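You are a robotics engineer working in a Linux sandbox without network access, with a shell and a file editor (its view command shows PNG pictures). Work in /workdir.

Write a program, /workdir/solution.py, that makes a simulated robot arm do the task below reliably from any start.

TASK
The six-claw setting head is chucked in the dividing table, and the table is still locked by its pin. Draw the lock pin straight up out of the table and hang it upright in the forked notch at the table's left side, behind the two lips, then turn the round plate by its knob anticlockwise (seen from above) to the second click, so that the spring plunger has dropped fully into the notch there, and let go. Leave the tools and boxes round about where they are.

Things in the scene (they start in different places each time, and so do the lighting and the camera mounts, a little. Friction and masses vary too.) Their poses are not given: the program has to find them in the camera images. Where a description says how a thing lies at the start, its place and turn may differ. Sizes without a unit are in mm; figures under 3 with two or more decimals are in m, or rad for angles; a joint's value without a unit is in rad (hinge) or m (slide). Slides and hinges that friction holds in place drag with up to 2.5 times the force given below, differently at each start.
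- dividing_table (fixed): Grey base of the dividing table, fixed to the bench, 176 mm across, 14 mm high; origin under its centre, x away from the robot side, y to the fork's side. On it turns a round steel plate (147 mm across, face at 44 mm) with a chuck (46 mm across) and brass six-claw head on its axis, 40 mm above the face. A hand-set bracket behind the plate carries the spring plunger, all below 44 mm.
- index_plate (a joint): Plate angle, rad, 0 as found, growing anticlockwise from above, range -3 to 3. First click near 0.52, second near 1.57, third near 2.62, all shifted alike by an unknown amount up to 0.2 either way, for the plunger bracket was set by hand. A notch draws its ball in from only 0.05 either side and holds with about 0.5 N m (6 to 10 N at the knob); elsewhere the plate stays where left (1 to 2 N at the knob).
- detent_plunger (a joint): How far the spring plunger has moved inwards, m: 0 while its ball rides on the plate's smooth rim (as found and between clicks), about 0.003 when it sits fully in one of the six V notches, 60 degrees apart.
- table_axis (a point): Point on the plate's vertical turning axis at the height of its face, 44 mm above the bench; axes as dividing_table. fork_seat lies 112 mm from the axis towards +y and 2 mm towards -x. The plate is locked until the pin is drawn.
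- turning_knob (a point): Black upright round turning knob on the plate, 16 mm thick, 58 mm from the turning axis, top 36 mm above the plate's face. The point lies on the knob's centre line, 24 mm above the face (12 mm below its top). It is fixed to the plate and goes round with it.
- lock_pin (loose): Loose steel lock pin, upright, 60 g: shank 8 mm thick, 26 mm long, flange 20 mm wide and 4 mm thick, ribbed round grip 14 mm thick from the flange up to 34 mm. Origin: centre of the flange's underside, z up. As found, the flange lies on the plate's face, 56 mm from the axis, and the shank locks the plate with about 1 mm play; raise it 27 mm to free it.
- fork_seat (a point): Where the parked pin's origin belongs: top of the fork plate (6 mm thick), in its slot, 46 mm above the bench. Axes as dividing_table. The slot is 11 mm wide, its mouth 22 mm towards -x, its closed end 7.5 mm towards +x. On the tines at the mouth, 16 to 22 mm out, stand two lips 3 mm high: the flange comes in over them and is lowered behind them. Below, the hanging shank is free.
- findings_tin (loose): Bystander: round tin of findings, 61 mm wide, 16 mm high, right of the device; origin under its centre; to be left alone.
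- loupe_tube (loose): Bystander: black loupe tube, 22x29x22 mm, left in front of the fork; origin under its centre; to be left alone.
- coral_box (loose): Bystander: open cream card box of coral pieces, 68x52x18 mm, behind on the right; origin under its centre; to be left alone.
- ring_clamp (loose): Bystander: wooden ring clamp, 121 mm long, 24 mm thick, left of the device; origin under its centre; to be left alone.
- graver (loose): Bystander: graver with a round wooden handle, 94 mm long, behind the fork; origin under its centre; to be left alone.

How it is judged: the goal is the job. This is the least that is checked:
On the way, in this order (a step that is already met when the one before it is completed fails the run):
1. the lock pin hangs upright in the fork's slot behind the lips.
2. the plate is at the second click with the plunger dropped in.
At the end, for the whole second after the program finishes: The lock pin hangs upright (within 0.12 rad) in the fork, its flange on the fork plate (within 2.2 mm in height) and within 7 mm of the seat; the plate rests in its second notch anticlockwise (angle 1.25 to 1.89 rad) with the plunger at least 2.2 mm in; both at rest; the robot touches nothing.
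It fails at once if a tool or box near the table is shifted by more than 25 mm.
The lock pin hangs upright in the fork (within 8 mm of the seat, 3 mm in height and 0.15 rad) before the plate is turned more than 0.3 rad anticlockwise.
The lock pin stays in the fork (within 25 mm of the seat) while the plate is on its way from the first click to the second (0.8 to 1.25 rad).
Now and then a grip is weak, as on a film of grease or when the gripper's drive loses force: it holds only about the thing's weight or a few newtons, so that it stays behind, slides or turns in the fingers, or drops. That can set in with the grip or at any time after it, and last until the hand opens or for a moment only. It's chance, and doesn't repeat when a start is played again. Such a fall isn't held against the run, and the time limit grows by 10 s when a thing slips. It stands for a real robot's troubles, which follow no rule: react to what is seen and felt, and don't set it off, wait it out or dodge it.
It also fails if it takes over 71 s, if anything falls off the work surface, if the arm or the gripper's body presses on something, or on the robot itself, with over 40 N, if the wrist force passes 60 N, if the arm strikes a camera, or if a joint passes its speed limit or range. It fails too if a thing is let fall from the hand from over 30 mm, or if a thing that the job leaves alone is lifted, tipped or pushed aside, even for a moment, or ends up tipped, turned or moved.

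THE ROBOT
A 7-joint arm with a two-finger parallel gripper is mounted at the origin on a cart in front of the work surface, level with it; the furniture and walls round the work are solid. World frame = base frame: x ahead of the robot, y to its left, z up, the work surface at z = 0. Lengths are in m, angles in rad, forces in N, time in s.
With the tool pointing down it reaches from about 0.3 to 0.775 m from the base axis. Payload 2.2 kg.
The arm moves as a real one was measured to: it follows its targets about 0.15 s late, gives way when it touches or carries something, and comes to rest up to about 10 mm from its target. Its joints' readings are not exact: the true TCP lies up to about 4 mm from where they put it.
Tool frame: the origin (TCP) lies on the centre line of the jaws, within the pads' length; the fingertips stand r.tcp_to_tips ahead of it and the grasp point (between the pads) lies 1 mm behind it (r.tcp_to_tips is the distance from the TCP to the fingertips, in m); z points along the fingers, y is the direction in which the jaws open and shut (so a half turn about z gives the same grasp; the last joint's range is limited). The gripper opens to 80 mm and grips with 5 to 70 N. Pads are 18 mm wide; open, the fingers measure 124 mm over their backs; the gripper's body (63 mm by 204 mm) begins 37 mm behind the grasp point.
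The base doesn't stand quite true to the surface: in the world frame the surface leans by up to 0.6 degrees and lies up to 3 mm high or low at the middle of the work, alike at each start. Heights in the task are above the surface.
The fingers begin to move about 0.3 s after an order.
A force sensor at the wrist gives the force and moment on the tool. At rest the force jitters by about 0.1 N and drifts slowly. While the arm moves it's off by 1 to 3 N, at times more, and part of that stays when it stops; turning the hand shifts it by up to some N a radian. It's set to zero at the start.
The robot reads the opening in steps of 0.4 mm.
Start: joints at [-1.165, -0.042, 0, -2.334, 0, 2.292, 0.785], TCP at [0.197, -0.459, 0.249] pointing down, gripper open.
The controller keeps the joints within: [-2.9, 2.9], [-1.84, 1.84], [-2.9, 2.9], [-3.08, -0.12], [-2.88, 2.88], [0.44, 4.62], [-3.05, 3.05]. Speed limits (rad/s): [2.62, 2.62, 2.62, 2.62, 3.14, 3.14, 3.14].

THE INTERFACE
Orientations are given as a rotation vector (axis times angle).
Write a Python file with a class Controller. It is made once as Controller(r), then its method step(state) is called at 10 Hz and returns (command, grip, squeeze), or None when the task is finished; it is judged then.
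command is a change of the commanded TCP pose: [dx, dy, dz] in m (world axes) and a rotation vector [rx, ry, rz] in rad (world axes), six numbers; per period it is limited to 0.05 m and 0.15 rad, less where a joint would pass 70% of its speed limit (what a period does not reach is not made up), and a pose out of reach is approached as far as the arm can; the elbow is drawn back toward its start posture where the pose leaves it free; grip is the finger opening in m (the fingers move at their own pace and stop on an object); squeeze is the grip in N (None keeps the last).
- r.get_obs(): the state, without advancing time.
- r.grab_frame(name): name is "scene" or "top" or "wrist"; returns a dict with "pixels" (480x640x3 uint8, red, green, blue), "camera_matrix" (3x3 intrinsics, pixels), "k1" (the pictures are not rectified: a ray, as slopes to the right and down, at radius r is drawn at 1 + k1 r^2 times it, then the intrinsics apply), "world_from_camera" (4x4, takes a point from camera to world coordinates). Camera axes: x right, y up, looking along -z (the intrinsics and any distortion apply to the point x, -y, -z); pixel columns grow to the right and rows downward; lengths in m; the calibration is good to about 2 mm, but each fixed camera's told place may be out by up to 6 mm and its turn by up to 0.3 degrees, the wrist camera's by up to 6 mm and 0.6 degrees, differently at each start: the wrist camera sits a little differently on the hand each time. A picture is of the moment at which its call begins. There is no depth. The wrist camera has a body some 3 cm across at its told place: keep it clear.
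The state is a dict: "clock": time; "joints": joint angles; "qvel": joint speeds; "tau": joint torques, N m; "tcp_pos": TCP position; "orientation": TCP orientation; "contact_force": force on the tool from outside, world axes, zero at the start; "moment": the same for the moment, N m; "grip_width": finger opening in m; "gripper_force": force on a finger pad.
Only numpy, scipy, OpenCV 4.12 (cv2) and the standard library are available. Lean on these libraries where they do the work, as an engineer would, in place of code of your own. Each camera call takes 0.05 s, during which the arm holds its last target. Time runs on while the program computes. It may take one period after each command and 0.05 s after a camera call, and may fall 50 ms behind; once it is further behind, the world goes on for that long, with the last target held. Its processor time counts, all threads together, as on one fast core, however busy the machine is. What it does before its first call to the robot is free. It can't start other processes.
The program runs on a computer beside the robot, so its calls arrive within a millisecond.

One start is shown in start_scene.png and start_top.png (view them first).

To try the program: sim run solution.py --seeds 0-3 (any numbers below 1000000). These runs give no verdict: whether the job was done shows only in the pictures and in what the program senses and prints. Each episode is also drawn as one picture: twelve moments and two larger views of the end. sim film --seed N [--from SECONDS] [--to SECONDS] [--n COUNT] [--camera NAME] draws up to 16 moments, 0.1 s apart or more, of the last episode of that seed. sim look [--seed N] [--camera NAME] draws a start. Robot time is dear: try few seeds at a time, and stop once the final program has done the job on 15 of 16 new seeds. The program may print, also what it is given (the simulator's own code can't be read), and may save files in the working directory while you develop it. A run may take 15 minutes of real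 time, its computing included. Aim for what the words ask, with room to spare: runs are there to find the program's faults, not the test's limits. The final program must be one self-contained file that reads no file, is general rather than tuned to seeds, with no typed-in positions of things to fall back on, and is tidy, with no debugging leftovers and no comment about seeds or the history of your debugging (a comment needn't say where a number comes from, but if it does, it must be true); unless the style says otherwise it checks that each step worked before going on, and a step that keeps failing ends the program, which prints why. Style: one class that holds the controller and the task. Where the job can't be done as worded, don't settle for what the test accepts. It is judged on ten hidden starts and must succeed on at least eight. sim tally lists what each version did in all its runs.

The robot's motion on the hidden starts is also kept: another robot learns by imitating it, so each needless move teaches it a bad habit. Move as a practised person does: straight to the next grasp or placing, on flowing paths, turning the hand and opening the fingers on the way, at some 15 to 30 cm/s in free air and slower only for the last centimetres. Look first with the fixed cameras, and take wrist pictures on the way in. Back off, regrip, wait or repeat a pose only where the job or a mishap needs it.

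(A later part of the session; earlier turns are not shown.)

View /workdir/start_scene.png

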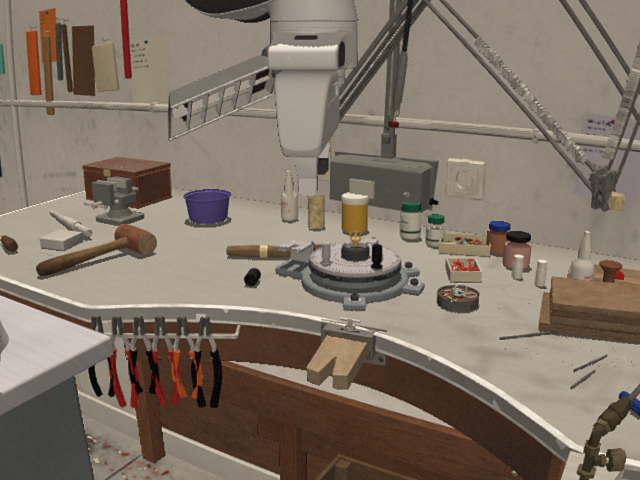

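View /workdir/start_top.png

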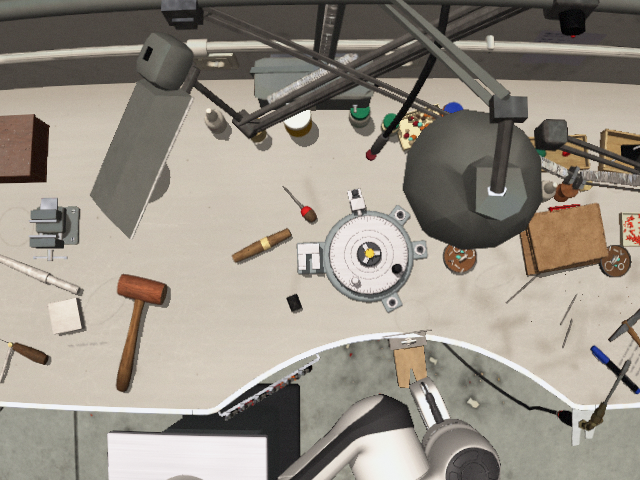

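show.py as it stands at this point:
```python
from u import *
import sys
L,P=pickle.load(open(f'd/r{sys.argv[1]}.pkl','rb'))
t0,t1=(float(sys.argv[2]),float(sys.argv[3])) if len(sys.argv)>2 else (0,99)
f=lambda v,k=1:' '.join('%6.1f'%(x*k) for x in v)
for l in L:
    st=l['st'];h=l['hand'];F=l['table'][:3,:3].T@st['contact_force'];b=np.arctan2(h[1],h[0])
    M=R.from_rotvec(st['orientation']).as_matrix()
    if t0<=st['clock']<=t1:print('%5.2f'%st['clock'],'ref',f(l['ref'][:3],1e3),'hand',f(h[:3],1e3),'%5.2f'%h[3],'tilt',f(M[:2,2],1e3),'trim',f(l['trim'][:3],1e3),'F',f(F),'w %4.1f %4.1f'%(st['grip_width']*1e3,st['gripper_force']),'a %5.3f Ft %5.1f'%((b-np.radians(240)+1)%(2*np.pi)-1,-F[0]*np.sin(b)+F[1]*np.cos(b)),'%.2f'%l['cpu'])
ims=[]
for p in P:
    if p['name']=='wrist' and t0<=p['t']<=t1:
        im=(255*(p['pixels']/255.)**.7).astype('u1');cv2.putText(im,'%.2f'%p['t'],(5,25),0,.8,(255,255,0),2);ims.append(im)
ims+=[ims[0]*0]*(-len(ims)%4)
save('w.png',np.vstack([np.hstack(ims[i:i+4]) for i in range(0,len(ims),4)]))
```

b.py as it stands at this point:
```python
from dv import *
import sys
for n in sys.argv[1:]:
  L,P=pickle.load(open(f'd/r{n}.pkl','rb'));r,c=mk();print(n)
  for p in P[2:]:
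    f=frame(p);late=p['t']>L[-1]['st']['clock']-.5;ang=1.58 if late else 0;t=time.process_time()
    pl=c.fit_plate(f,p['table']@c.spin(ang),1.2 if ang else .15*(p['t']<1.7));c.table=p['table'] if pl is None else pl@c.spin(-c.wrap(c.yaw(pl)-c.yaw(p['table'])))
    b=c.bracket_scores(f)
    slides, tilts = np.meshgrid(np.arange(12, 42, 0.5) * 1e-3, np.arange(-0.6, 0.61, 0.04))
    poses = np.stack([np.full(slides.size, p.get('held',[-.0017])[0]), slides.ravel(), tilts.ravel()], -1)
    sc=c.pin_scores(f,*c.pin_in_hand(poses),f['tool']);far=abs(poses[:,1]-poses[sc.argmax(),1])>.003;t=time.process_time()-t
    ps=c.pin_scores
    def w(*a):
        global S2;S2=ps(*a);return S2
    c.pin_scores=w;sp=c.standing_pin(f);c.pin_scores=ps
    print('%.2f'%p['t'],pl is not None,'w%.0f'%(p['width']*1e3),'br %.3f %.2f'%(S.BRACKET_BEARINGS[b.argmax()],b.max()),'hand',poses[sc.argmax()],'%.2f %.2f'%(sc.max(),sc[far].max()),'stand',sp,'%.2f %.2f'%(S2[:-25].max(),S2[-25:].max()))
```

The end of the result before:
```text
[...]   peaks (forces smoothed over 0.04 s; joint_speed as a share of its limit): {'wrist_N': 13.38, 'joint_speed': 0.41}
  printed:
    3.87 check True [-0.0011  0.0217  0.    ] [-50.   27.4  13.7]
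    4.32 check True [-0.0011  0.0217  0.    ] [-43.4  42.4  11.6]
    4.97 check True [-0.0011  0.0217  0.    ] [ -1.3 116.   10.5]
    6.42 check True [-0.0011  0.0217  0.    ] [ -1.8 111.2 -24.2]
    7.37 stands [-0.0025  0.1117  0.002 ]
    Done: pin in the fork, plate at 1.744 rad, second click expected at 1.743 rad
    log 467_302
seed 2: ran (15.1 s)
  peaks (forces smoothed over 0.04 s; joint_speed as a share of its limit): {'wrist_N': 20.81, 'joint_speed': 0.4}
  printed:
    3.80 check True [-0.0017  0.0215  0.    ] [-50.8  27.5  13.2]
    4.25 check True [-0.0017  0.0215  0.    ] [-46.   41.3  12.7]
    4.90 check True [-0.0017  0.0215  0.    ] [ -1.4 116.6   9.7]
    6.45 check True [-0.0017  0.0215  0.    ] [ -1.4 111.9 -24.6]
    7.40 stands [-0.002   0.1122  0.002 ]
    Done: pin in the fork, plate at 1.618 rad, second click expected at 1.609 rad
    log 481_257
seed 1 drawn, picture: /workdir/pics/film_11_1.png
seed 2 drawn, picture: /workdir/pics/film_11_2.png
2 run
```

```bash
cd /workdir; python3 show.py 481_257 1.2 99 | cut -c1-175; python3 b.py 467_302 481_257
```

View /workdir/w.png

```text
 1.20 ref  -65.7   -2.8   79.2 hand -103.8  -60.7  106.9 -0.27 tilt    5.1   -2.0 trim    3.5   -0.8   -2.4 F   -1.8   -0.9   -0.6 w 34.0  0.0 a -0.519 Ft  -0.1 0.00
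 1.30 ref  -56.2   14.3   71.3 hand  -85.4  -31.2   94.7 -0.19 tilt    4.1   -4.9 trim    4.7   -1.0   -2.8 F    1.0   -1.7   -1.1 w 34.0  0.0 a -0.696 Ft   1.9 0.10
 1.45 ref  -55.5   15.4   70.1 hand  -63.2    2.9   79.3 -0.08 tilt    4.5   -2.3 trim    5.0   -1.3   -3.2 F    0.8    2.8   -2.3 w 34.0  0.0 a 5.190 Ft  -2.8 0.00
 1.55 ref  -53.7   18.7   66.4 hand  -54.8   13.9   71.6 -0.04 tilt    2.7   -0.9 trim    4.6   -1.3   -2.8 F    0.7    1.9   -1.1 w 34.0  0.0 a 4.987 Ft  -2.0 0.00
 1.65 ref  -50.9   23.6   60.2 hand  -50.3   19.5   66.1 -0.02 tilt    1.8    3.0 trim    3.3   -1.9   -1.7 F    0.3    1.2   -0.4 w 34.0  0.0 a 4.866 Ft  -1.2 0.00
 1.75 ref  -49.1   26.9   51.6 hand  -48.9   19.8   63.0 -0.02 tilt    1.0    4.1 trim    2.4   -1.7   -0.8 F    0.0   -0.1   -0.3 w 34.0  0.0 a 4.851 Ft   0.0 0.00
 1.85 ref  -48.5   28.0   41.7 hand  -48.5   20.5   60.2 -0.01 tilt    0.6    3.2 trim    2.2   -0.9   -0.7 F    0.1    0.0   -0.1 w 34.0  0.0 a 4.836 Ft  -0.1 0.00
 1.95 ref  -48.5   28.0   33.1 hand  -47.7   25.4   55.3 -0.01 tilt    0.2    2.3 trim    2.2   -0.4   -1.4 F   -1.1    0.0    0.6 w 34.0  0.0 a 4.746 Ft   0.5 0.05
 2.10 ref  -48.5   28.0   26.9 hand  -48.0   30.3   43.3 -0.01 tilt   -1.6    2.2 trim    2.1   -0.7   -2.1 F    0.2    1.0   -0.6 w 34.0  0.0 a 4.673 Ft  -1.0 0.00
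 2.20 ref  -48.5   28.0   23.2 hand  -48.2   30.3   35.6 -0.02 tilt   -1.8    2.2 trim    2.1   -1.0   -2.2 F   -0.6    1.3   -0.5 w 34.0  0.0 a 4.675 Ft  -0.8 0.00
 2.30 ref  -48.5   28.0   22.0 hand  -48.5   28.8   28.2 -0.03 tilt   -1.5    1.6 trim    2.2   -1.0   -2.1 F    0.7    0.6   -0.2 w 34.0  0.0 a 4.700 Ft  -0.9 0.00
 2.40 ref  -48.5   28.0   22.0 hand  -48.4   27.7   22.0 -0.03 tilt   -0.8    1.3 trim    2.2   -0.8   -1.5 F   -0.9    0.2   -0.2 w 34.0  0.0 a 4.717 Ft   0.3 0.00
 2.50 ref  -48.5   28.0   22.0 hand  -47.7   27.4   18.6 -0.04 tilt    0.2    1.1 trim    2.1   -0.6   -0.6 F   -0.1    0.2   -0.7 w 34.0  0.0 a 4.715 Ft  -0.1 0.00
 2.60 ref  -48.5   28.0   22.0 hand  -47.2   27.7   18.3 -0.04 tilt    0.6    0.7 trim    1.8   -0.4    0.2 F    0.2    0.3   -0.2 w 34.0  0.0 a 4.705 Ft  -0.3 0.00
 2.70 ref  -48.5   28.0   22.0 hand  -46.8   27.8   18.7 -0.04 tilt    1.4    0.2 trim    1.4   -0.3    0.9 F   -0.2    0.1    0.1 w 34.0  0.0 a 4.700 Ft   0.0 0.00
 2.80 ref  -48.5   28.0   22.0 hand  -46.2   27.5   19.8 -0.04 tilt    3.0   -1.6 trim    0.9    0.0    1.3 F   -0.5    0.4   -0.5 w 28.0  0.0 a 4.699 Ft  -0.1 0.00
 2.90 ref  -48.5   28.0   22.0 hand  -46.0   27.1   21.0 -0.04 tilt    4.1   -3.9 trim    0.5    0.4    1.4 F   -0.5    0.4   -0.3 w 18.1  0.0 a 4.703 Ft  -0.1 0.00
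 3.00 ref  -48.5   28.0   23.5 hand  -46.8   27.5   21.5 -0.03 tilt    3.2   -5.3 trim    0.4    0.4    1.5 F    0.6    0.7   -0.1 w 13.2 30.0 a 4.704 Ft  -0.9 0.00
 3.10 ref  -48.5   28.0   28.0 hand  -47.1   27.7   21.9 -0.03 tilt    2.3   -6.2 trim    0.3    0.5    1.5 F    1.4    0.6   -1.0 w 13.2 30.0 a 4.704 Ft  -1.2 0.00
 3.20 ref  -48.5   28.0   35.4 hand  -47.1   27.7   22.6 -0.04 tilt    1.7   -6.2 trim    0.2    0.5    1.5 F    1.4    0.2   -0.8 w 13.2 30.0 a 4.704 Ft  -0.9 0.00
 3.30 ref  -48.5   28.0   45.1 hand  -46.9   27.7   24.7 -0.04 tilt    0.8   -5.3 trim    0.0    0.6    1.7 F    1.4   -0.0   -1.1 w 13.2 30.0 a 4.702 Ft  -0.7 0.00
 3.40 ref  -48.5   28.0   52.5 hand  -46.7   27.6   29.6 -0.04 tilt   -0.9   -3.3 trim   -0.1    0.7    2.0 F    0.2    0.5   -1.0 w 13.2 30.0 a 4.702 Ft  -0.5 0.00
 3.50 ref  -48.5   28.0   57.0 hand  -46.2   27.3   38.0 -0.05 tilt   -2.3   -1.4 trim   -0.3    0.8    2.4 F   -0.0    0.9   -0.6 w 13.2 30.0 a 4.702 Ft  -0.8 0.00
 3.60 ref  -48.5   28.0   58.5 hand  -46.0   27.0   48.1 -0.05 tilt   -2.7   -1.0 trim   -0.4    0.9    2.6 F   -0.1    0.1    0.2 w 13.2 30.0 a 4.705 Ft  -0.1 0.00
 3.70 ref  -48.5   28.0   58.5 hand  -47.0   27.2   56.6 -0.04 tilt   -3.3   -1.4 trim   -0.7    1.2    2.3 F    0.3   -0.4    0.5 w 13.2 30.0 a 4.712 Ft   0.2 0.00
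 3.80 ref  -47.3   30.1   58.5 hand  -48.6   27.8   60.7 -0.04 tilt   -3.7   -2.0 trim   -0.6    1.2    1.5 F   -0.1    0.9    0.8 w 13.2 30.0 a 4.716 Ft  -0.7 0.07
 3.95 ref  -43.8   36.4   58.5 hand  -51.0   28.3   60.8 -0.04 tilt   -5.5   -0.8 trim    0.2    1.0    0.9 F   -0.1    0.6   -0.4 w 13.2 30.0 a 4.729 Ft  -0.5 0.00
 4.05 ref  -37.9   46.9   58.5 hand  -51.2   29.1   60.5 -0.04 tilt   -5.8    0.2 trim    1.1    1.0    0.5 F    0.7   -0.4   -0.8 w 13.2 30.0 a 4.718 Ft   0.0 0.00
 4.15 ref  -29.6   61.7   58.5 hand  -49.3   33.2   60.4 -0.04 tilt   -4.3    1.6 trim    2.2    1.1    0.0 F   -1.7   -0.5   -0.1 w 13.2 30.0 a 4.644 Ft   1.3 0.00
 4.25 ref  -20.2   78.5   58.5 hand  -43.9   41.4   60.2 -0.04 tilt   -0.6    1.2 trim    3.2    1.4   -0.3 F   -0.3   -0.2   -0.3 w 13.2 30.0 a 4.480 Ft   0.4 0.07
 4.40 ref  -11.9   93.3   58.5 hand  -31.7   62.5   59.3 -0.03 tilt    5.0    1.4 trim    4.0    1.5   -0.4 F   -1.1    0.2   -1.0 w 13.2 30.0 a 4.135 Ft   0.9 0.00
 4.50 ref   -6.0  103.8   58.5 hand  -24.4   75.6   58.7 -0.03 tilt    6.1    2.5 trim    4.4    1.2   -0.4 F   -2.1    0.8    1.1 w 13.2 30.0 a 3.977 Ft   1.8 0.00
 4.60 ref   -2.5  110.1   58.5 hand  -15.6   90.4   58.9 -0.03 tilt    7.2    3.7 trim    4.6    0.9   -0.5 F    0.3    0.4    0.2 w 13.2 30.0 a 3.837 Ft  -0.4 0.00
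 4.70 ref   -1.3  112.2   58.5 hand   -7.7  104.6   59.0 -0.03 tilt    6.4    5.4 trim    4.2   -0.0   -0.7 F    0.4    0.5    1.0 w 13.2 30.0 a 3.738 Ft  -0.4 0.00
 4.80 ref   -1.3  112.2   58.5 hand   -2.2  113.6   58.4 -0.04 tilt    3.7    6.5 trim    3.5   -1.1   -0.6 F    0.6    2.0   -0.7 w 13.2 30.0 a 3.685 Ft  -0.6 0.00
 4.90 ref   -1.3  112.2   57.6 hand    0.7  116.6   57.2 -0.04 tilt    0.2    5.8 trim    2.8   -1.7   -0.2 F    0.2    0.9   -0.6 w 13.2 30.0 a 3.659 Ft  -0.1 0.07
 5.05 ref   -1.3  112.2   55.4 hand    1.2  113.1   56.5 -0.05 tilt   -2.4    3.6 trim    2.2   -1.3    0.2 F   -0.5    0.1   -0.6 w 13.2 30.0 a 3.655 Ft   0.5 0.00
 5.15 ref   -1.3  112.2   54.5 hand    1.1  111.7   56.4 -0.05 tilt   -2.7    2.9 trim    1.8   -0.9    0.4 F   -0.2   -0.2   -0.6 w 13.2 30.0 a 3.655 Ft   0.2 0.00
 5.25 ref   -1.3  112.2   54.5 hand    0.6  111.5   55.9 -0.05 tilt   -3.4    3.0 trim    1.6   -0.6    0.3 F    0.1    0.6   -0.2 w 13.2 30.0 a 3.660 Ft  -0.1 0.00
 5.35 ref   -1.3  112.2   53.7 hand   -0.4  111.8   54.5 -0.05 tilt   -3.0    3.3 trim    1.5   -0.5    0.3 F   -0.2    0.5   -0.6 w 13.2 30.0 a 3.669 Ft   0.2 0.00
 5.45 ref   -1.3  112.2   51.3 hand   -1.0  112.2   53.7 -0.05 tilt   -2.1    3.1 trim    1.4   -0.5    0.3 F   -0.0    0.2   -0.5 w 13.2 30.0 a 3.674 Ft   0.0 0.00
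 5.55 ref   -1.3  112.2   47.3 hand   -1.2  112.4   53.3 -0.05 tilt   -1.0    2.5 trim    1.4   -0.5    0.3 F   -0.3    0.2   -0.4 w 13.2 30.0 a 3.676 Ft   0.3 0.00
 5.65 ref   -1.3  112.2   41.7 hand   -1.4  112.3   52.3 -0.05 tilt   -0.4    1.7 trim    1.4   -0.5    0.3 F   -0.3    0.6   -0.5 w 13.2 30.0 a 3.678 Ft   0.3 0.00
 5.75 ref   -1.3  112.2   35.3 hand   -1.7  112.2   49.6 -0.04 tilt   -0.4    1.2 trim    1.6   -0.5    0.3 F    0.4   -0.0   -0.1 w 13.2 30.0 a 3.681 Ft  -0.4 0.00
 5.85 ref   -1.3  112.2   29.7 hand   -2.1  112.1   44.9 -0.04 tilt   -0.6    0.9 trim    1.8   -0.6    0.3 F   -0.3   -0.5   -0.0 w 13.2 30.0 a 3.684 Ft   0.3 0.00
 5.95 ref   -1.3  112.2   25.7 hand   -2.7  112.1   38.6 -0.04 tilt   -0.9    0.6 trim    2.1   -0.6    0.3 F   -0.6    0.1   -0.8 w 13.2 30.0 a 3.689 Ft   0.6 0.00
 6.05 ref   -1.3  112.2   23.3 hand   -2.9  112.1   32.0 -0.04 tilt   -0.9    0.2 trim    2.4   -0.7    0.3 F   -1.4    0.4    0.3 w 13.2 30.0 a 3.691 Ft   1.3 0.00
 6.15 ref   -1.3  112.2   22.5 hand   -2.1  112.1   26.7 -0.04 tilt   -0.5   -0.3 trim    2.5   -0.7    0.3 F   -0.5    1.0   -0.8 w 13.2 30.0 a 3.684 Ft   0.5 0.00
 6.25 ref   -1.3  112.2   22.5 hand   -1.0  112.2   23.1 -0.04 tilt    0.1   -0.6 trim    2.4   -0.7    0.3 F   -0.1   -0.2   -0.0 w 13.2 30.0 a 3.674 Ft   0.1 0.00
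 6.35 ref   -1.3  112.2   22.5 hand    0.4  112.2   23.2 -0.04 tilt    2.5   -1.4 trim    1.9   -0.6    0.3 F    0.0    0.8   -0.2 w 13.2 30.0 a 3.661 Ft  -0.0 0.00
 6.45 ref   -1.3  112.2   22.5 hand    0.6  112.1   22.9 -0.04 tilt    2.5   -1.5 trim    1.9   -0.6    0.3 F   -0.1    0.4    1.2 w 13.2 30.0 a 3.660 Ft   0.1 0.07
 6.60 ref   -1.3  112.2   22.5 hand    0.5  112.1   22.8 -0.04 tilt    2.2   -2.2 trim    1.9   -0.6    0.3 F   -0.5    0.1    1.7 w 13.2 30.0 a 3.660 Ft   0.5 0.00
 6.70 ref   -1.3  112.2   22.5 hand    0.5  112.1   22.8 -0.04 tilt    2.0   -2.7 trim    1.9   -0.6    0.3 F   -0.2    0.5    2.6 w 13.2 30.0 a 3.660 Ft   0.2 0.00
 6.80 ref   -1.3  112.2   22.5 hand    0.5  112.1   22.8 -0.04 tilt    1.9   -3.2 trim    1.9   -0.6    0.3 F   -0.3    0.6    3.2 w 13.2 30.0 a 3.660 Ft   0.3 0.00
 6.90 ref   -1.3  112.2   25.5 hand    0.5  111.9   22.8 -0.04 tilt    1.5   -4.0 trim    1.4   -0.3    0.2 F    0.2    0.3    0.4 w 19.3  0.0 a 3.661 Ft  -0.2 0.00
 7.00 ref   -1.3  112.2   34.5 hand    0.5  111.6   22.7 -0.04 tilt    1.2   -4.8 trim    1.1   -0.1    0.2 F    0.1    0.5   -0.2 w 29.1  0.0 a 3.661 Ft  -0.1 0.00
 7.10 ref   -1.3  112.2   48.0 hand    0.4  111.4   22.9 -0.04 tilt    0.5   -5.4 trim    0.8    0.2    0.7 F   -0.4    0.4   -0.4 w 33.3  0.0 a 3.662 Ft   0.4 0.00
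 7.20 ref   -1.3  112.2   57.0 hand    0.6  111.2   26.4 -0.04 tilt   -0.9   -6.2 trim    0.4    0.5    2.3 F    0.2    0.2   -0.9 w 34.0  0.0 a 3.660 Ft  -0.2 0.00
 7.30 ref   -1.3  112.2   60.0 hand    1.9  110.9   36.6 -0.04 tilt   -0.2   -7.4 trim   -0.3    1.0    4.2 F    0.5    0.4    0.1 w 34.0  0.0 a 3.648 Ft  -0.5 0.00
 7.40 ref   -1.6  110.3   60.0 hand    3.0  110.8   50.7 -0.04 tilt    0.9   -7.3 trim   -1.2    1.6    4.6 F    0.0    0.1    0.0 w 34.0  0.0 a 3.638 Ft  -0.0 0.05
 7.55 ref   -2.6  104.4   60.0 hand    0.2  111.3   65.8 -0.04 tilt   -0.4   -5.5 trim   -1.3    1.8    2.7 F    0.7    0.5    1.4 w 34.0  0.0 a 3.664 Ft  -0.7 0.00
 7.65 ref   -4.3   94.7   60.0 hand   -3.1  111.0   67.0 -0.05 tilt   -2.9   -2.9 trim   -0.8    1.4    1.1 F   -0.2    0.4    0.9 w 34.0  0.0 a 3.693 Ft   0.2 0.00
 7.75 ref   -6.6   81.2   60.0 hand   -6.2  107.3   64.8 -0.08 tilt   -7.3   -0.3 trim    0.1    0.8    0.2 F   -0.2    1.0   -1.4 w 34.0  0.0 a 3.723 Ft   0.1 0.00
 7.85 ref   -9.3   65.7   60.0 hand   -7.6   99.3   63.7 -0.14 tilt   -4.6    0.1 trim    0.8    0.1   -0.4 F   -1.1   -1.0   -0.5 w 34.0  0.0 a 3.742 Ft   1.1 0.05
 8.00 ref  -11.9   50.1   60.0 hand   -9.5   80.7   62.6 -0.27 tilt   -1.3   -1.5 trim    1.2   -0.4   -0.9 F   -0.3   -0.0    1.3 w 34.0  0.0 a 3.782 Ft   0.3 0.00
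 8.10 ref  -14.5   34.6   60.0 hand  -10.6   69.7   62.3 -0.38 tilt    0.2   -0.9 trim    1.6   -0.8   -1.3 F    1.7    1.0    2.7 w 34.0  0.0 a 3.817 Ft  -1.8 0.00
 8.20 ref  -17.2   19.1   60.0 hand  -12.7   55.1   62.0 -0.50 tilt    0.4   -0.8 trim    1.8   -1.0   -1.7 F    0.5   -0.4    0.8 w 34.0  0.0 a 3.892 Ft  -0.4 0.00
 8.30 ref  -19.8    3.6   60.0 hand  -15.5   38.4   61.9 -0.64 tilt    0.1   -1.2 trim    2.2   -1.0   -2.1 F   -0.7    0.4    0.3 w 34.0  0.0 a 4.048 Ft   0.4 0.00
 8.40 ref  -22.5  -11.9   60.0 hand  -18.3   22.5   62.2 -0.78 tilt    0.4   -1.3 trim    2.6   -1.0   -2.5 F    1.0    0.2   -0.2 w 34.0  0.0 a 4.348 Ft  -0.9 0.00
 8.50 ref  -25.0  -26.9   60.0 hand  -21.3    7.9   62.0 -0.93 tilt    0.9   -0.7 trim    3.1   -1.3   -2.9 F    1.2   -1.5   -0.2 w 34.0  0.0 a 4.880 Ft   1.0 0.00
 8.60 ref  -27.0  -38.4   60.0 hand  -24.3   -6.3   60.1 -1.07 tilt   -0.8    0.2 trim    3.5   -1.9   -2.8 F    0.9    0.1   -1.7 w 34.0  0.0 a -0.791 Ft   0.1 0.00
 8.70 ref  -28.3  -46.0   59.7 hand  -25.6  -21.4   58.1 -1.22 tilt   -2.6   -2.0 trim    3.5   -2.3   -2.2 F    1.0   -0.3   -0.5 w 34.0  0.0 a -0.351 Ft   0.9 0.00
 8.80 ref  -28.9  -49.8   57.4 hand  -26.7  -36.5   56.7 -1.36 tilt   -3.0   -5.3 trim    3.4   -2.1   -1.5 F    0.1   -1.0    0.9 w 34.0  0.0 a -0.108 Ft   0.6 0.06
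 8.95 ref  -29.0  -50.2   52.8 hand  -27.3  -49.8   56.2 -1.55 tilt   -4.0   -5.1 trim    3.1   -1.3   -0.8 F   -1.2   -1.7   -0.4 w 34.0  0.0 a 0.022 Ft  -0.2 0.00
 9.05 ref  -29.0  -50.2   46.0 hand  -27.3  -52.1   55.7 -1.67 tilt   -1.9   -1.4 trim    2.8   -0.7   -0.5 F   -0.0   -1.4    0.7 w 34.0  0.0 a 0.041 Ft   0.6 0.00
 9.15 ref  -29.0  -50.2   37.5 hand  -27.8  -52.3   53.7 -1.80 tilt   -0.8    4.5 trim    2.6   -0.3   -0.5 F    1.4   -1.8   -0.1 w 34.0  0.0 a 0.035 Ft   2.0 0.00
 9.25 ref  -29.0  -50.2   30.9 hand  -28.6  -50.9   49.1 -1.93 tilt   -0.5    9.8 trim    2.6   -0.3   -1.0 F   -0.1    0.3    0.3 w 34.0  0.0 a 0.012 Ft  -0.3 0.00
 9.35 ref  -29.0  -50.2   26.4 hand  -29.0  -49.0   41.8 -2.05 tilt   -0.4   10.7 trim    2.5   -0.7   -1.5 F    0.7    0.4    1.4 w 34.0  0.0 a -0.011 Ft   0.4 0.00
 9.45 ref  -29.0  -50.2   24.2 hand  -29.7  -48.3   33.0 -2.12 tilt   -1.4    8.7 trim    2.5   -1.2   -1.4 F    0.2    0.4   -0.1 w 34.0  0.0 a -0.028 Ft  -0.0 0.00
 9.55 ref  -29.0  -50.2   24.0 hand  -30.8  -49.7   25.6 -2.15 tilt   -4.1    2.3 trim    2.9   -1.4   -0.8 F    0.0   -0.4   -1.1 w 34.0  0.0 a -0.031 Ft   0.2 0.00
 9.65 ref  -29.0  -50.2   24.0 hand  -30.7  -50.8   21.5 -2.16 tilt   -4.4   -3.3 trim    3.3   -1.2   -0.0 F    0.0   -1.2   -0.3 w 34.0  0.0 a -0.020 Ft   0.6 0.00
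 9.75 ref  -29.0  -50.2   24.0 hand  -29.4  -50.5   21.0 -2.16 tilt   -2.2   -5.4 trim    3.3   -1.2    0.6 F   -0.3   -0.7    0.2 w 34.0  0.0 a -0.003 Ft   0.1 0.00
 9.85 ref  -29.0  -50.2   24.0 hand  -27.4  -49.7   21.7 -2.15 tilt    0.4   -5.8 trim    2.8   -1.2    1.0 F   -0.2   -0.4    0.1 w 34.0  0.0 a 0.019 Ft  -0.0 0.00
 9.95 ref  -29.0  -50.2   24.0 hand  -26.7  -49.5   22.1 -2.14 tilt    1.7   -5.3 trim    2.2   -1.3    1.4 F   -0.7   -0.5   -0.4 w 34.0  0.0 a 0.029 Ft  -0.4 0.00
10.05 ref  -29.0  -50.2   24.0 hand  -26.6  -50.0   22.7 -2.13 tilt    2.9   -4.7 trim    1.7   -1.1    1.6 F   -0.3   -0.5    0.7 w 28.0  0.0 a 0.036 Ft   0.0 0.00
10.15 ref  -29.0  -50.2   24.0 hand  -26.9  -50.5   23.2 -2.12 tilt    3.0   -2.8 trim    1.3   -0.9    1.8 F   -3.0    1.3    2.2 w 18.1  1.6 a 0.033 Ft  -3.2 0.00
10.25 ref  -27.6  -51.0   24.0 hand  -27.8  -50.0   23.1 -2.11 tilt    2.0   -0.4 trim    1.3   -0.9    1.8 F    2.2   -1.3   -3.0 w 15.5 15.0 a 0.016 Ft   2.6 0.00
10.35 ref  -25.6  -52.1   24.0 hand  -27.8  -50.0   23.1 -2.11 tilt    2.0    0.4 trim    1.3   -0.9    1.8 F    1.6   -0.9   -1.6 w 15.5 15.0 a 0.015 Ft   1.9 0.00
10.45 ref  -22.2  -53.6   24.0 hand  -27.7  -50.0   23.1 -2.09 tilt    0.5    1.5 trim    1.3   -0.9    1.8 F   -2.1    0.9    1.5 w 15.5 15.0 a 0.017 Ft  -2.3 0.00
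10.55 ref  -17.3  -55.4   24.0 hand  -27.5  -49.8   23.2 -2.07 tilt   -3.2    4.8 trim    1.3   -0.9    1.8 F   -2.0    1.1   -1.8 w 15.5 15.0 a 0.019 Ft  -2.3 0.00
10.65 ref  -11.5  -56.9   24.0 hand  -26.6  -50.0   23.2 -2.02 tilt   -5.4    6.5 trim    1.3   -0.9    1.8 F   -2.8    2.0   -2.6 w 15.5 15.0 a 0.034 Ft  -3.4 0.00
10.75 ref   -5.6  -57.7   24.0 hand  -24.5  -50.9   23.2 -1.95 tilt   -7.6    7.7 trim    1.3   -0.9    1.8 F   -3.8    2.4   -2.6 w 15.5 15.0 a 0.076 Ft  -4.5 0.00
10.85 ref    0.4  -58.0   24.0 hand  -21.0  -52.2   23.2 -1.86 tilt   -9.9    9.1 trim    1.3   -0.9    1.8 F   -5.5    0.5   -1.1 w 15.5 15.1 a 0.141 Ft  -5.3 0.00
10.95 ref    6.3  -57.7   24.0 hand  -16.0  -54.0   23.2 -1.77 tilt  -10.2    8.7 trim    1.3   -0.9    1.8 F   -5.9    1.0    1.7 w 15.9 15.1 a 0.236 Ft  -6.0 0.00
11.05 ref   12.2  -56.7   24.0 hand  -10.4  -55.4   23.2 -1.67 tilt  -10.1    8.1 trim    1.3   -0.9    1.8 F   -5.1    0.5   -2.6 w 15.9 15.1 a 0.339 Ft  -5.1 0.00
11.15 ref   18.0  -55.1   24.0 hand   -4.8  -56.2   23.2 -1.57 tilt  -11.0    8.0 trim    1.3   -0.9    1.8 F   -6.0   -0.5   -3.3 w 15.9 15.1 a 0.438 Ft  -5.9 0.00
11.25 ref   23.5  -53.0   24.0 hand    1.8  -56.3   23.2 -1.46 tilt   -9.1    6.0 trim    1.3   -0.9    1.8 F   -4.8   -1.8   -2.1 w 15.5 15.0 a 0.555 Ft  -4.9 0.00
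11.35 ref   28.9  -50.3   24.0 hand    2.7  -55.7   23.2 -1.36 tilt  -21.9   12.3 trim    1.3   -0.9    1.8 F  -14.4   -1.4    1.9 w 15.9 15.0 a 0.572 Ft -14.5 0.00
11.45 ref   33.9  -47.1   24.0 hand    2.6  -54.9   23.2 -1.26 tilt  -33.1   16.6 trim    1.3   -0.9    1.8 F  -17.0   -1.7    2.7 w 15.9 15.0 a 0.571 Ft -17.1 0.00
11.55 ref   38.5  -43.3   24.0 hand    2.4  -54.2   23.2 -1.16 tilt  -44.1   19.6 trim    1.3   -0.9    1.8 F  -14.0   -3.4   -3.0 w 15.9 15.0 a 0.568 Ft -14.2 0.00
11.65 ref   42.8  -39.2   24.0 hand    7.1  -53.6   23.2 -1.05 tilt  -44.3   16.7 trim    1.3   -0.9    1.8 F   -8.6   -6.5   -6.4 w 15.9 14.8 a 0.656 Ft  -9.4 0.00
11.75 ref   46.5  -34.7   24.0 hand   19.7  -51.2   23.2 -0.94 tilt  -32.5   10.1 trim    1.3   -0.9    1.8 F   -5.4   -0.9   -0.4 w 15.9 15.0 a 0.892 Ft  -5.4 0.00
11.85 ref   49.0  -31.1   24.0 hand   29.0  -47.1   23.2 -0.84 tilt  -24.5    5.9 trim    1.3   -0.9    1.8 F   -5.8   -8.0   -0.9 w 15.9 15.0 a 1.075 Ft  -9.1 0.00
11.95 ref   50.5  -28.5   24.0 hand   34.3  -43.6   23.2 -0.74 tilt  -21.2    2.9 trim    1.3   -0.9    1.8 F   -6.6   -6.2    1.2 w 15.9 15.0 a 1.190 Ft  -9.0 0.00
12.05 ref   51.2  -27.2   24.0 hand   37.8  -40.6   23.2 -0.65 tilt  -19.4    1.0 trim    1.3   -0.9    1.8 F   -7.0   -5.4    0.4 w 15.9 14.9 a 1.273 Ft  -8.8 0.00
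12.15 ref   51.3  -27.1   24.0 hand   40.6  -37.7   23.2 -0.58 tilt  -17.1    0.4 trim    1.3   -0.9    1.8 F   -5.4   -5.4   -1.8 w 15.9 14.9 a 1.345 Ft  -7.6 0.00
12.25 ref   53.2  -23.2   24.0 hand   42.4  -35.7   23.2 -0.53 tilt  -16.0    0.2 trim    1.3   -0.9    1.8 F   -5.2   -4.8   -1.0 w 15.9 14.9 a 1.394 Ft  -7.0 0.00
12.35 ref   54.6  -19.6   24.0 hand   43.3  -34.6   23.2 -0.51 tilt  -15.0    0.9 trim    1.3   -0.9    1.8 F   -5.2   -5.0   -1.2 w 15.5 14.9 a 1.420 Ft  -7.1 0.00
12.45 ref   55.6  -16.7   24.0 hand   44.5  -33.0   23.2 -0.46 tilt  -13.8    0.7 trim    1.3   -0.9    1.8 F   -4.4   -6.2   -1.9 w 15.5 14.9 a 1.457 Ft  -7.6 0.00
12.55 ref   56.0  -14.9   24.0 hand   46.5  -30.0   23.2 -0.40 tilt  -12.4   -0.3 trim    1.3   -0.9    1.8 F   -3.0   -6.7   -3.4 w 15.5 14.9 a 1.521 Ft  -7.3 0.00
12.65 ref   49.0  -26.2   24.0 hand   49.0  -26.2   23.2 -0.35 tilt  -10.1   -0.3 trim    1.3   -0.9    1.8 F   -7.0  -11.5    0.3 w 15.5 15.0 a 1.603 Ft -13.4 0.00
12.75 ref   49.0  -26.2   24.0 hand   49.1  -26.0   23.2 -0.31 tilt  -11.6   -0.6 trim    1.3   -0.9    1.8 F   -6.1   -4.8    0.4 w 15.5 15.0 a 1.606 Ft  -7.1 0.00
12.85 ref   49.0  -26.2   24.0 hand   48.9  -26.5   23.1 -0.29 tilt   -9.7   -0.1 trim    1.3   -0.9    1.8 F   -1.6    2.3    0.7 w 15.5 15.0 a 1.598 Ft   1.3 0.00
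12.95 ref   49.0  -26.2   24.0 hand   48.9  -26.5   23.1 -0.28 tilt   -4.3   -1.0 trim    1.3   -0.9    1.8 F   -0.1    1.0   -0.9 w 15.5 15.0 a 1.598 Ft   0.8 0.00
13.05 ref   49.0  -26.2   26.9 hand   49.6  -26.6   23.6 -0.27 tilt   -0.3   -2.8 trim    1.2   -0.7    1.9 F    0.2    0.7    0.0 w 21.9  0.0 a 1.602 Ft   0.7 0.00
13.15 ref   49.0  -26.2   35.5 hand   50.1  -26.8   24.4 -0.27 tilt    1.5   -4.0 trim    0.9   -0.5    1.7 F    0.3    0.4   -0.0 w 31.0  0.0 a 1.604 Ft   0.5 0.00
13.25 ref   49.0  -26.2   48.5 hand   50.6  -26.9   25.7 -0.26 tilt    3.4   -4.6 trim    0.6   -0.3    1.9 F   -0.4    1.0   -0.0 w 33.6  0.0 a 1.606 Ft   0.7 0.00
13.35 ref   49.0  -26.2   57.1 hand   51.1  -27.2   29.9 -0.26 tilt    4.1   -3.7 trim    0.2    0.1    2.9 F   -0.1    0.5   -2.1 w 34.0  0.0 a 1.604 Ft   0.4 0.00
13.45 ref   49.0  -26.2   60.0 hand   51.7  -28.0   39.8 -0.26 tilt    4.0   -2.7 trim   -0.3    0.7    4.2 F   -0.5    0.0   -0.6 w 34.0  0.0 a 1.599 Ft  -0.2 0.00
13.55 ref   49.0  -26.2   60.0 hand   52.1  -28.8   53.4 -0.26 tilt    3.6   -2.5 trim   -0.8    1.5    4.2 F   -0.2    0.3   -0.0 w 34.0  0.0 a 1.590 Ft   0.2 0.00
13.65 ref   49.0  -26.2   60.0 hand   50.7  -28.8   63.9 -0.26 tilt    1.7   -1.7 trim   -0.8    2.1    2.7 F    0.5   -0.3    1.8 w 34.0  0.0 a 1.578 Ft  -0.0 0.00
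13.75 ref   49.0  -26.2   60.0 hand   49.5  -27.4   67.4 -0.26 tilt    0.1    0.6 trim   -0.8    2.1    2.7 F    0.0   -0.1    0.7 w 34.0  0.0 a 1.589 Ft  -0.0 0.06
467_302
1.37 True w34 br 0.109 0.00 hand [0.     0.0205 0.28  ] 0.29 0.28 stand [-0.0485  0.0285  0.    ] 0.11 0.77
2.02 True w34 br 0.569 0.00 hand [0.     0.0395 0.32  ] 0.41 0.36 stand [-0.0485  0.028   0.    ] 0.20 0.75
3.87 True w13 br 0.569 0.07 hand [-0.0011  0.0205  0.    ] 0.71 0.45 stand [-0.049   0.0275  0.    ] 0.21 0.44
4.32 True w13 br 0.511 0.17 hand [-0.0011  0.0205  0.    ] 0.75 0.46 stand [-0.0485  0.0275  0.    ] 0.22 0.52
4.97 True w13 br 0.523 0.77 hand [-0.0011  0.0205  0.    ] 0.74 0.47 stand [-0.0475  0.0285  0.    ] 0.26 0.32
6.42 True w13 br 0.521 0.78 hand [-0.0011  0.0205  0.    ] 0.80 0.49 stand [-0.0025  0.1117  0.002 ] 0.83 0.17
7.37 True w34 br 0.521 0.77 hand [-0.0011  0.035   0.24  ] 0.37 0.33 stand [-0.0025  0.1117  0.002 ] 0.82 0.33
7.82 True w34 br 0.521 0.80 hand [-0.0011  0.013  -0.4   ] 0.21 0.19 stand [-0.002   0.1117  0.002 ] 0.67 0.23
8.77 True w34 br 0.521 0.77 hand [-0.0011  0.023   0.08  ] 0.16 0.13 stand [-0.048  0.027  0.   ] 0.00 0.32
13.82 True w34 br 0.507 0.81 hand [-0.0011  0.0125  0.6   ] 0.38 0.28 stand [-0.0025  0.1122  0.002 ] 0.75 -0.03
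481_257
1.30 True w34 br 0.109 0.00 hand [ 0.     0.034 -0.6  ] 0.24 0.20 stand [-0.049  0.028  0.   ] 0.17 0.76
1.95 True w34 br 0.525 0.00 hand [0.    0.037 0.4  ] 0.30 0.29 stand [-0.0485  0.0285  0.    ] 0.18 0.82
3.80 True w13 br 0.525 0.00 hand [-0.0017  0.02   -0.04  ] 0.86 0.55 stand [-0.0485  0.028   0.    ] 0.15 0.40
4.25 True w13 br 0.549 0.01 hand [-0.0017  0.02   -0.04  ] 0.86 0.55 stand [-0.048   0.0275  0.    ] 0.15 0.40
4.90 True w13 br 0.393 0.84 hand [-0.0017  0.02   -0.04  ] 0.86 0.54 stand [-0.049  0.028  0.   ] 0.22 0.33
6.45 True w13 br 0.389 0.88 hand [-0.0017  0.02    0.    ] 0.86 0.54 stand [-0.002   0.1122  0.002 ] 0.88 0.17
7.40 True w34 br 0.393 0.83 hand [-0.0017  0.035   0.2   ] 0.37 0.34 stand [-0.002   0.1122  0.002 ] 0.86 0.36
7.85 True w34 br 0.389 0.83 hand [-0.0017  0.0415 -0.12  ] 0.24 0.22 stand [-0.0015  0.1127  0.002 ] 0.81 0.42
8.80 True w34 br 0.387 0.64 hand [-0.0017  0.039  -0.36  ] 0.16 0.15 stand [-0.0475  0.027   0.    ] 0.00 0.42
13.75 True w34 br 0.387 0.80 hand [-0.0017  0.0355  0.12  ] 0.30 0.30 stand [-0.0025  0.1127  0.002 ] 0.78 -0.03
```

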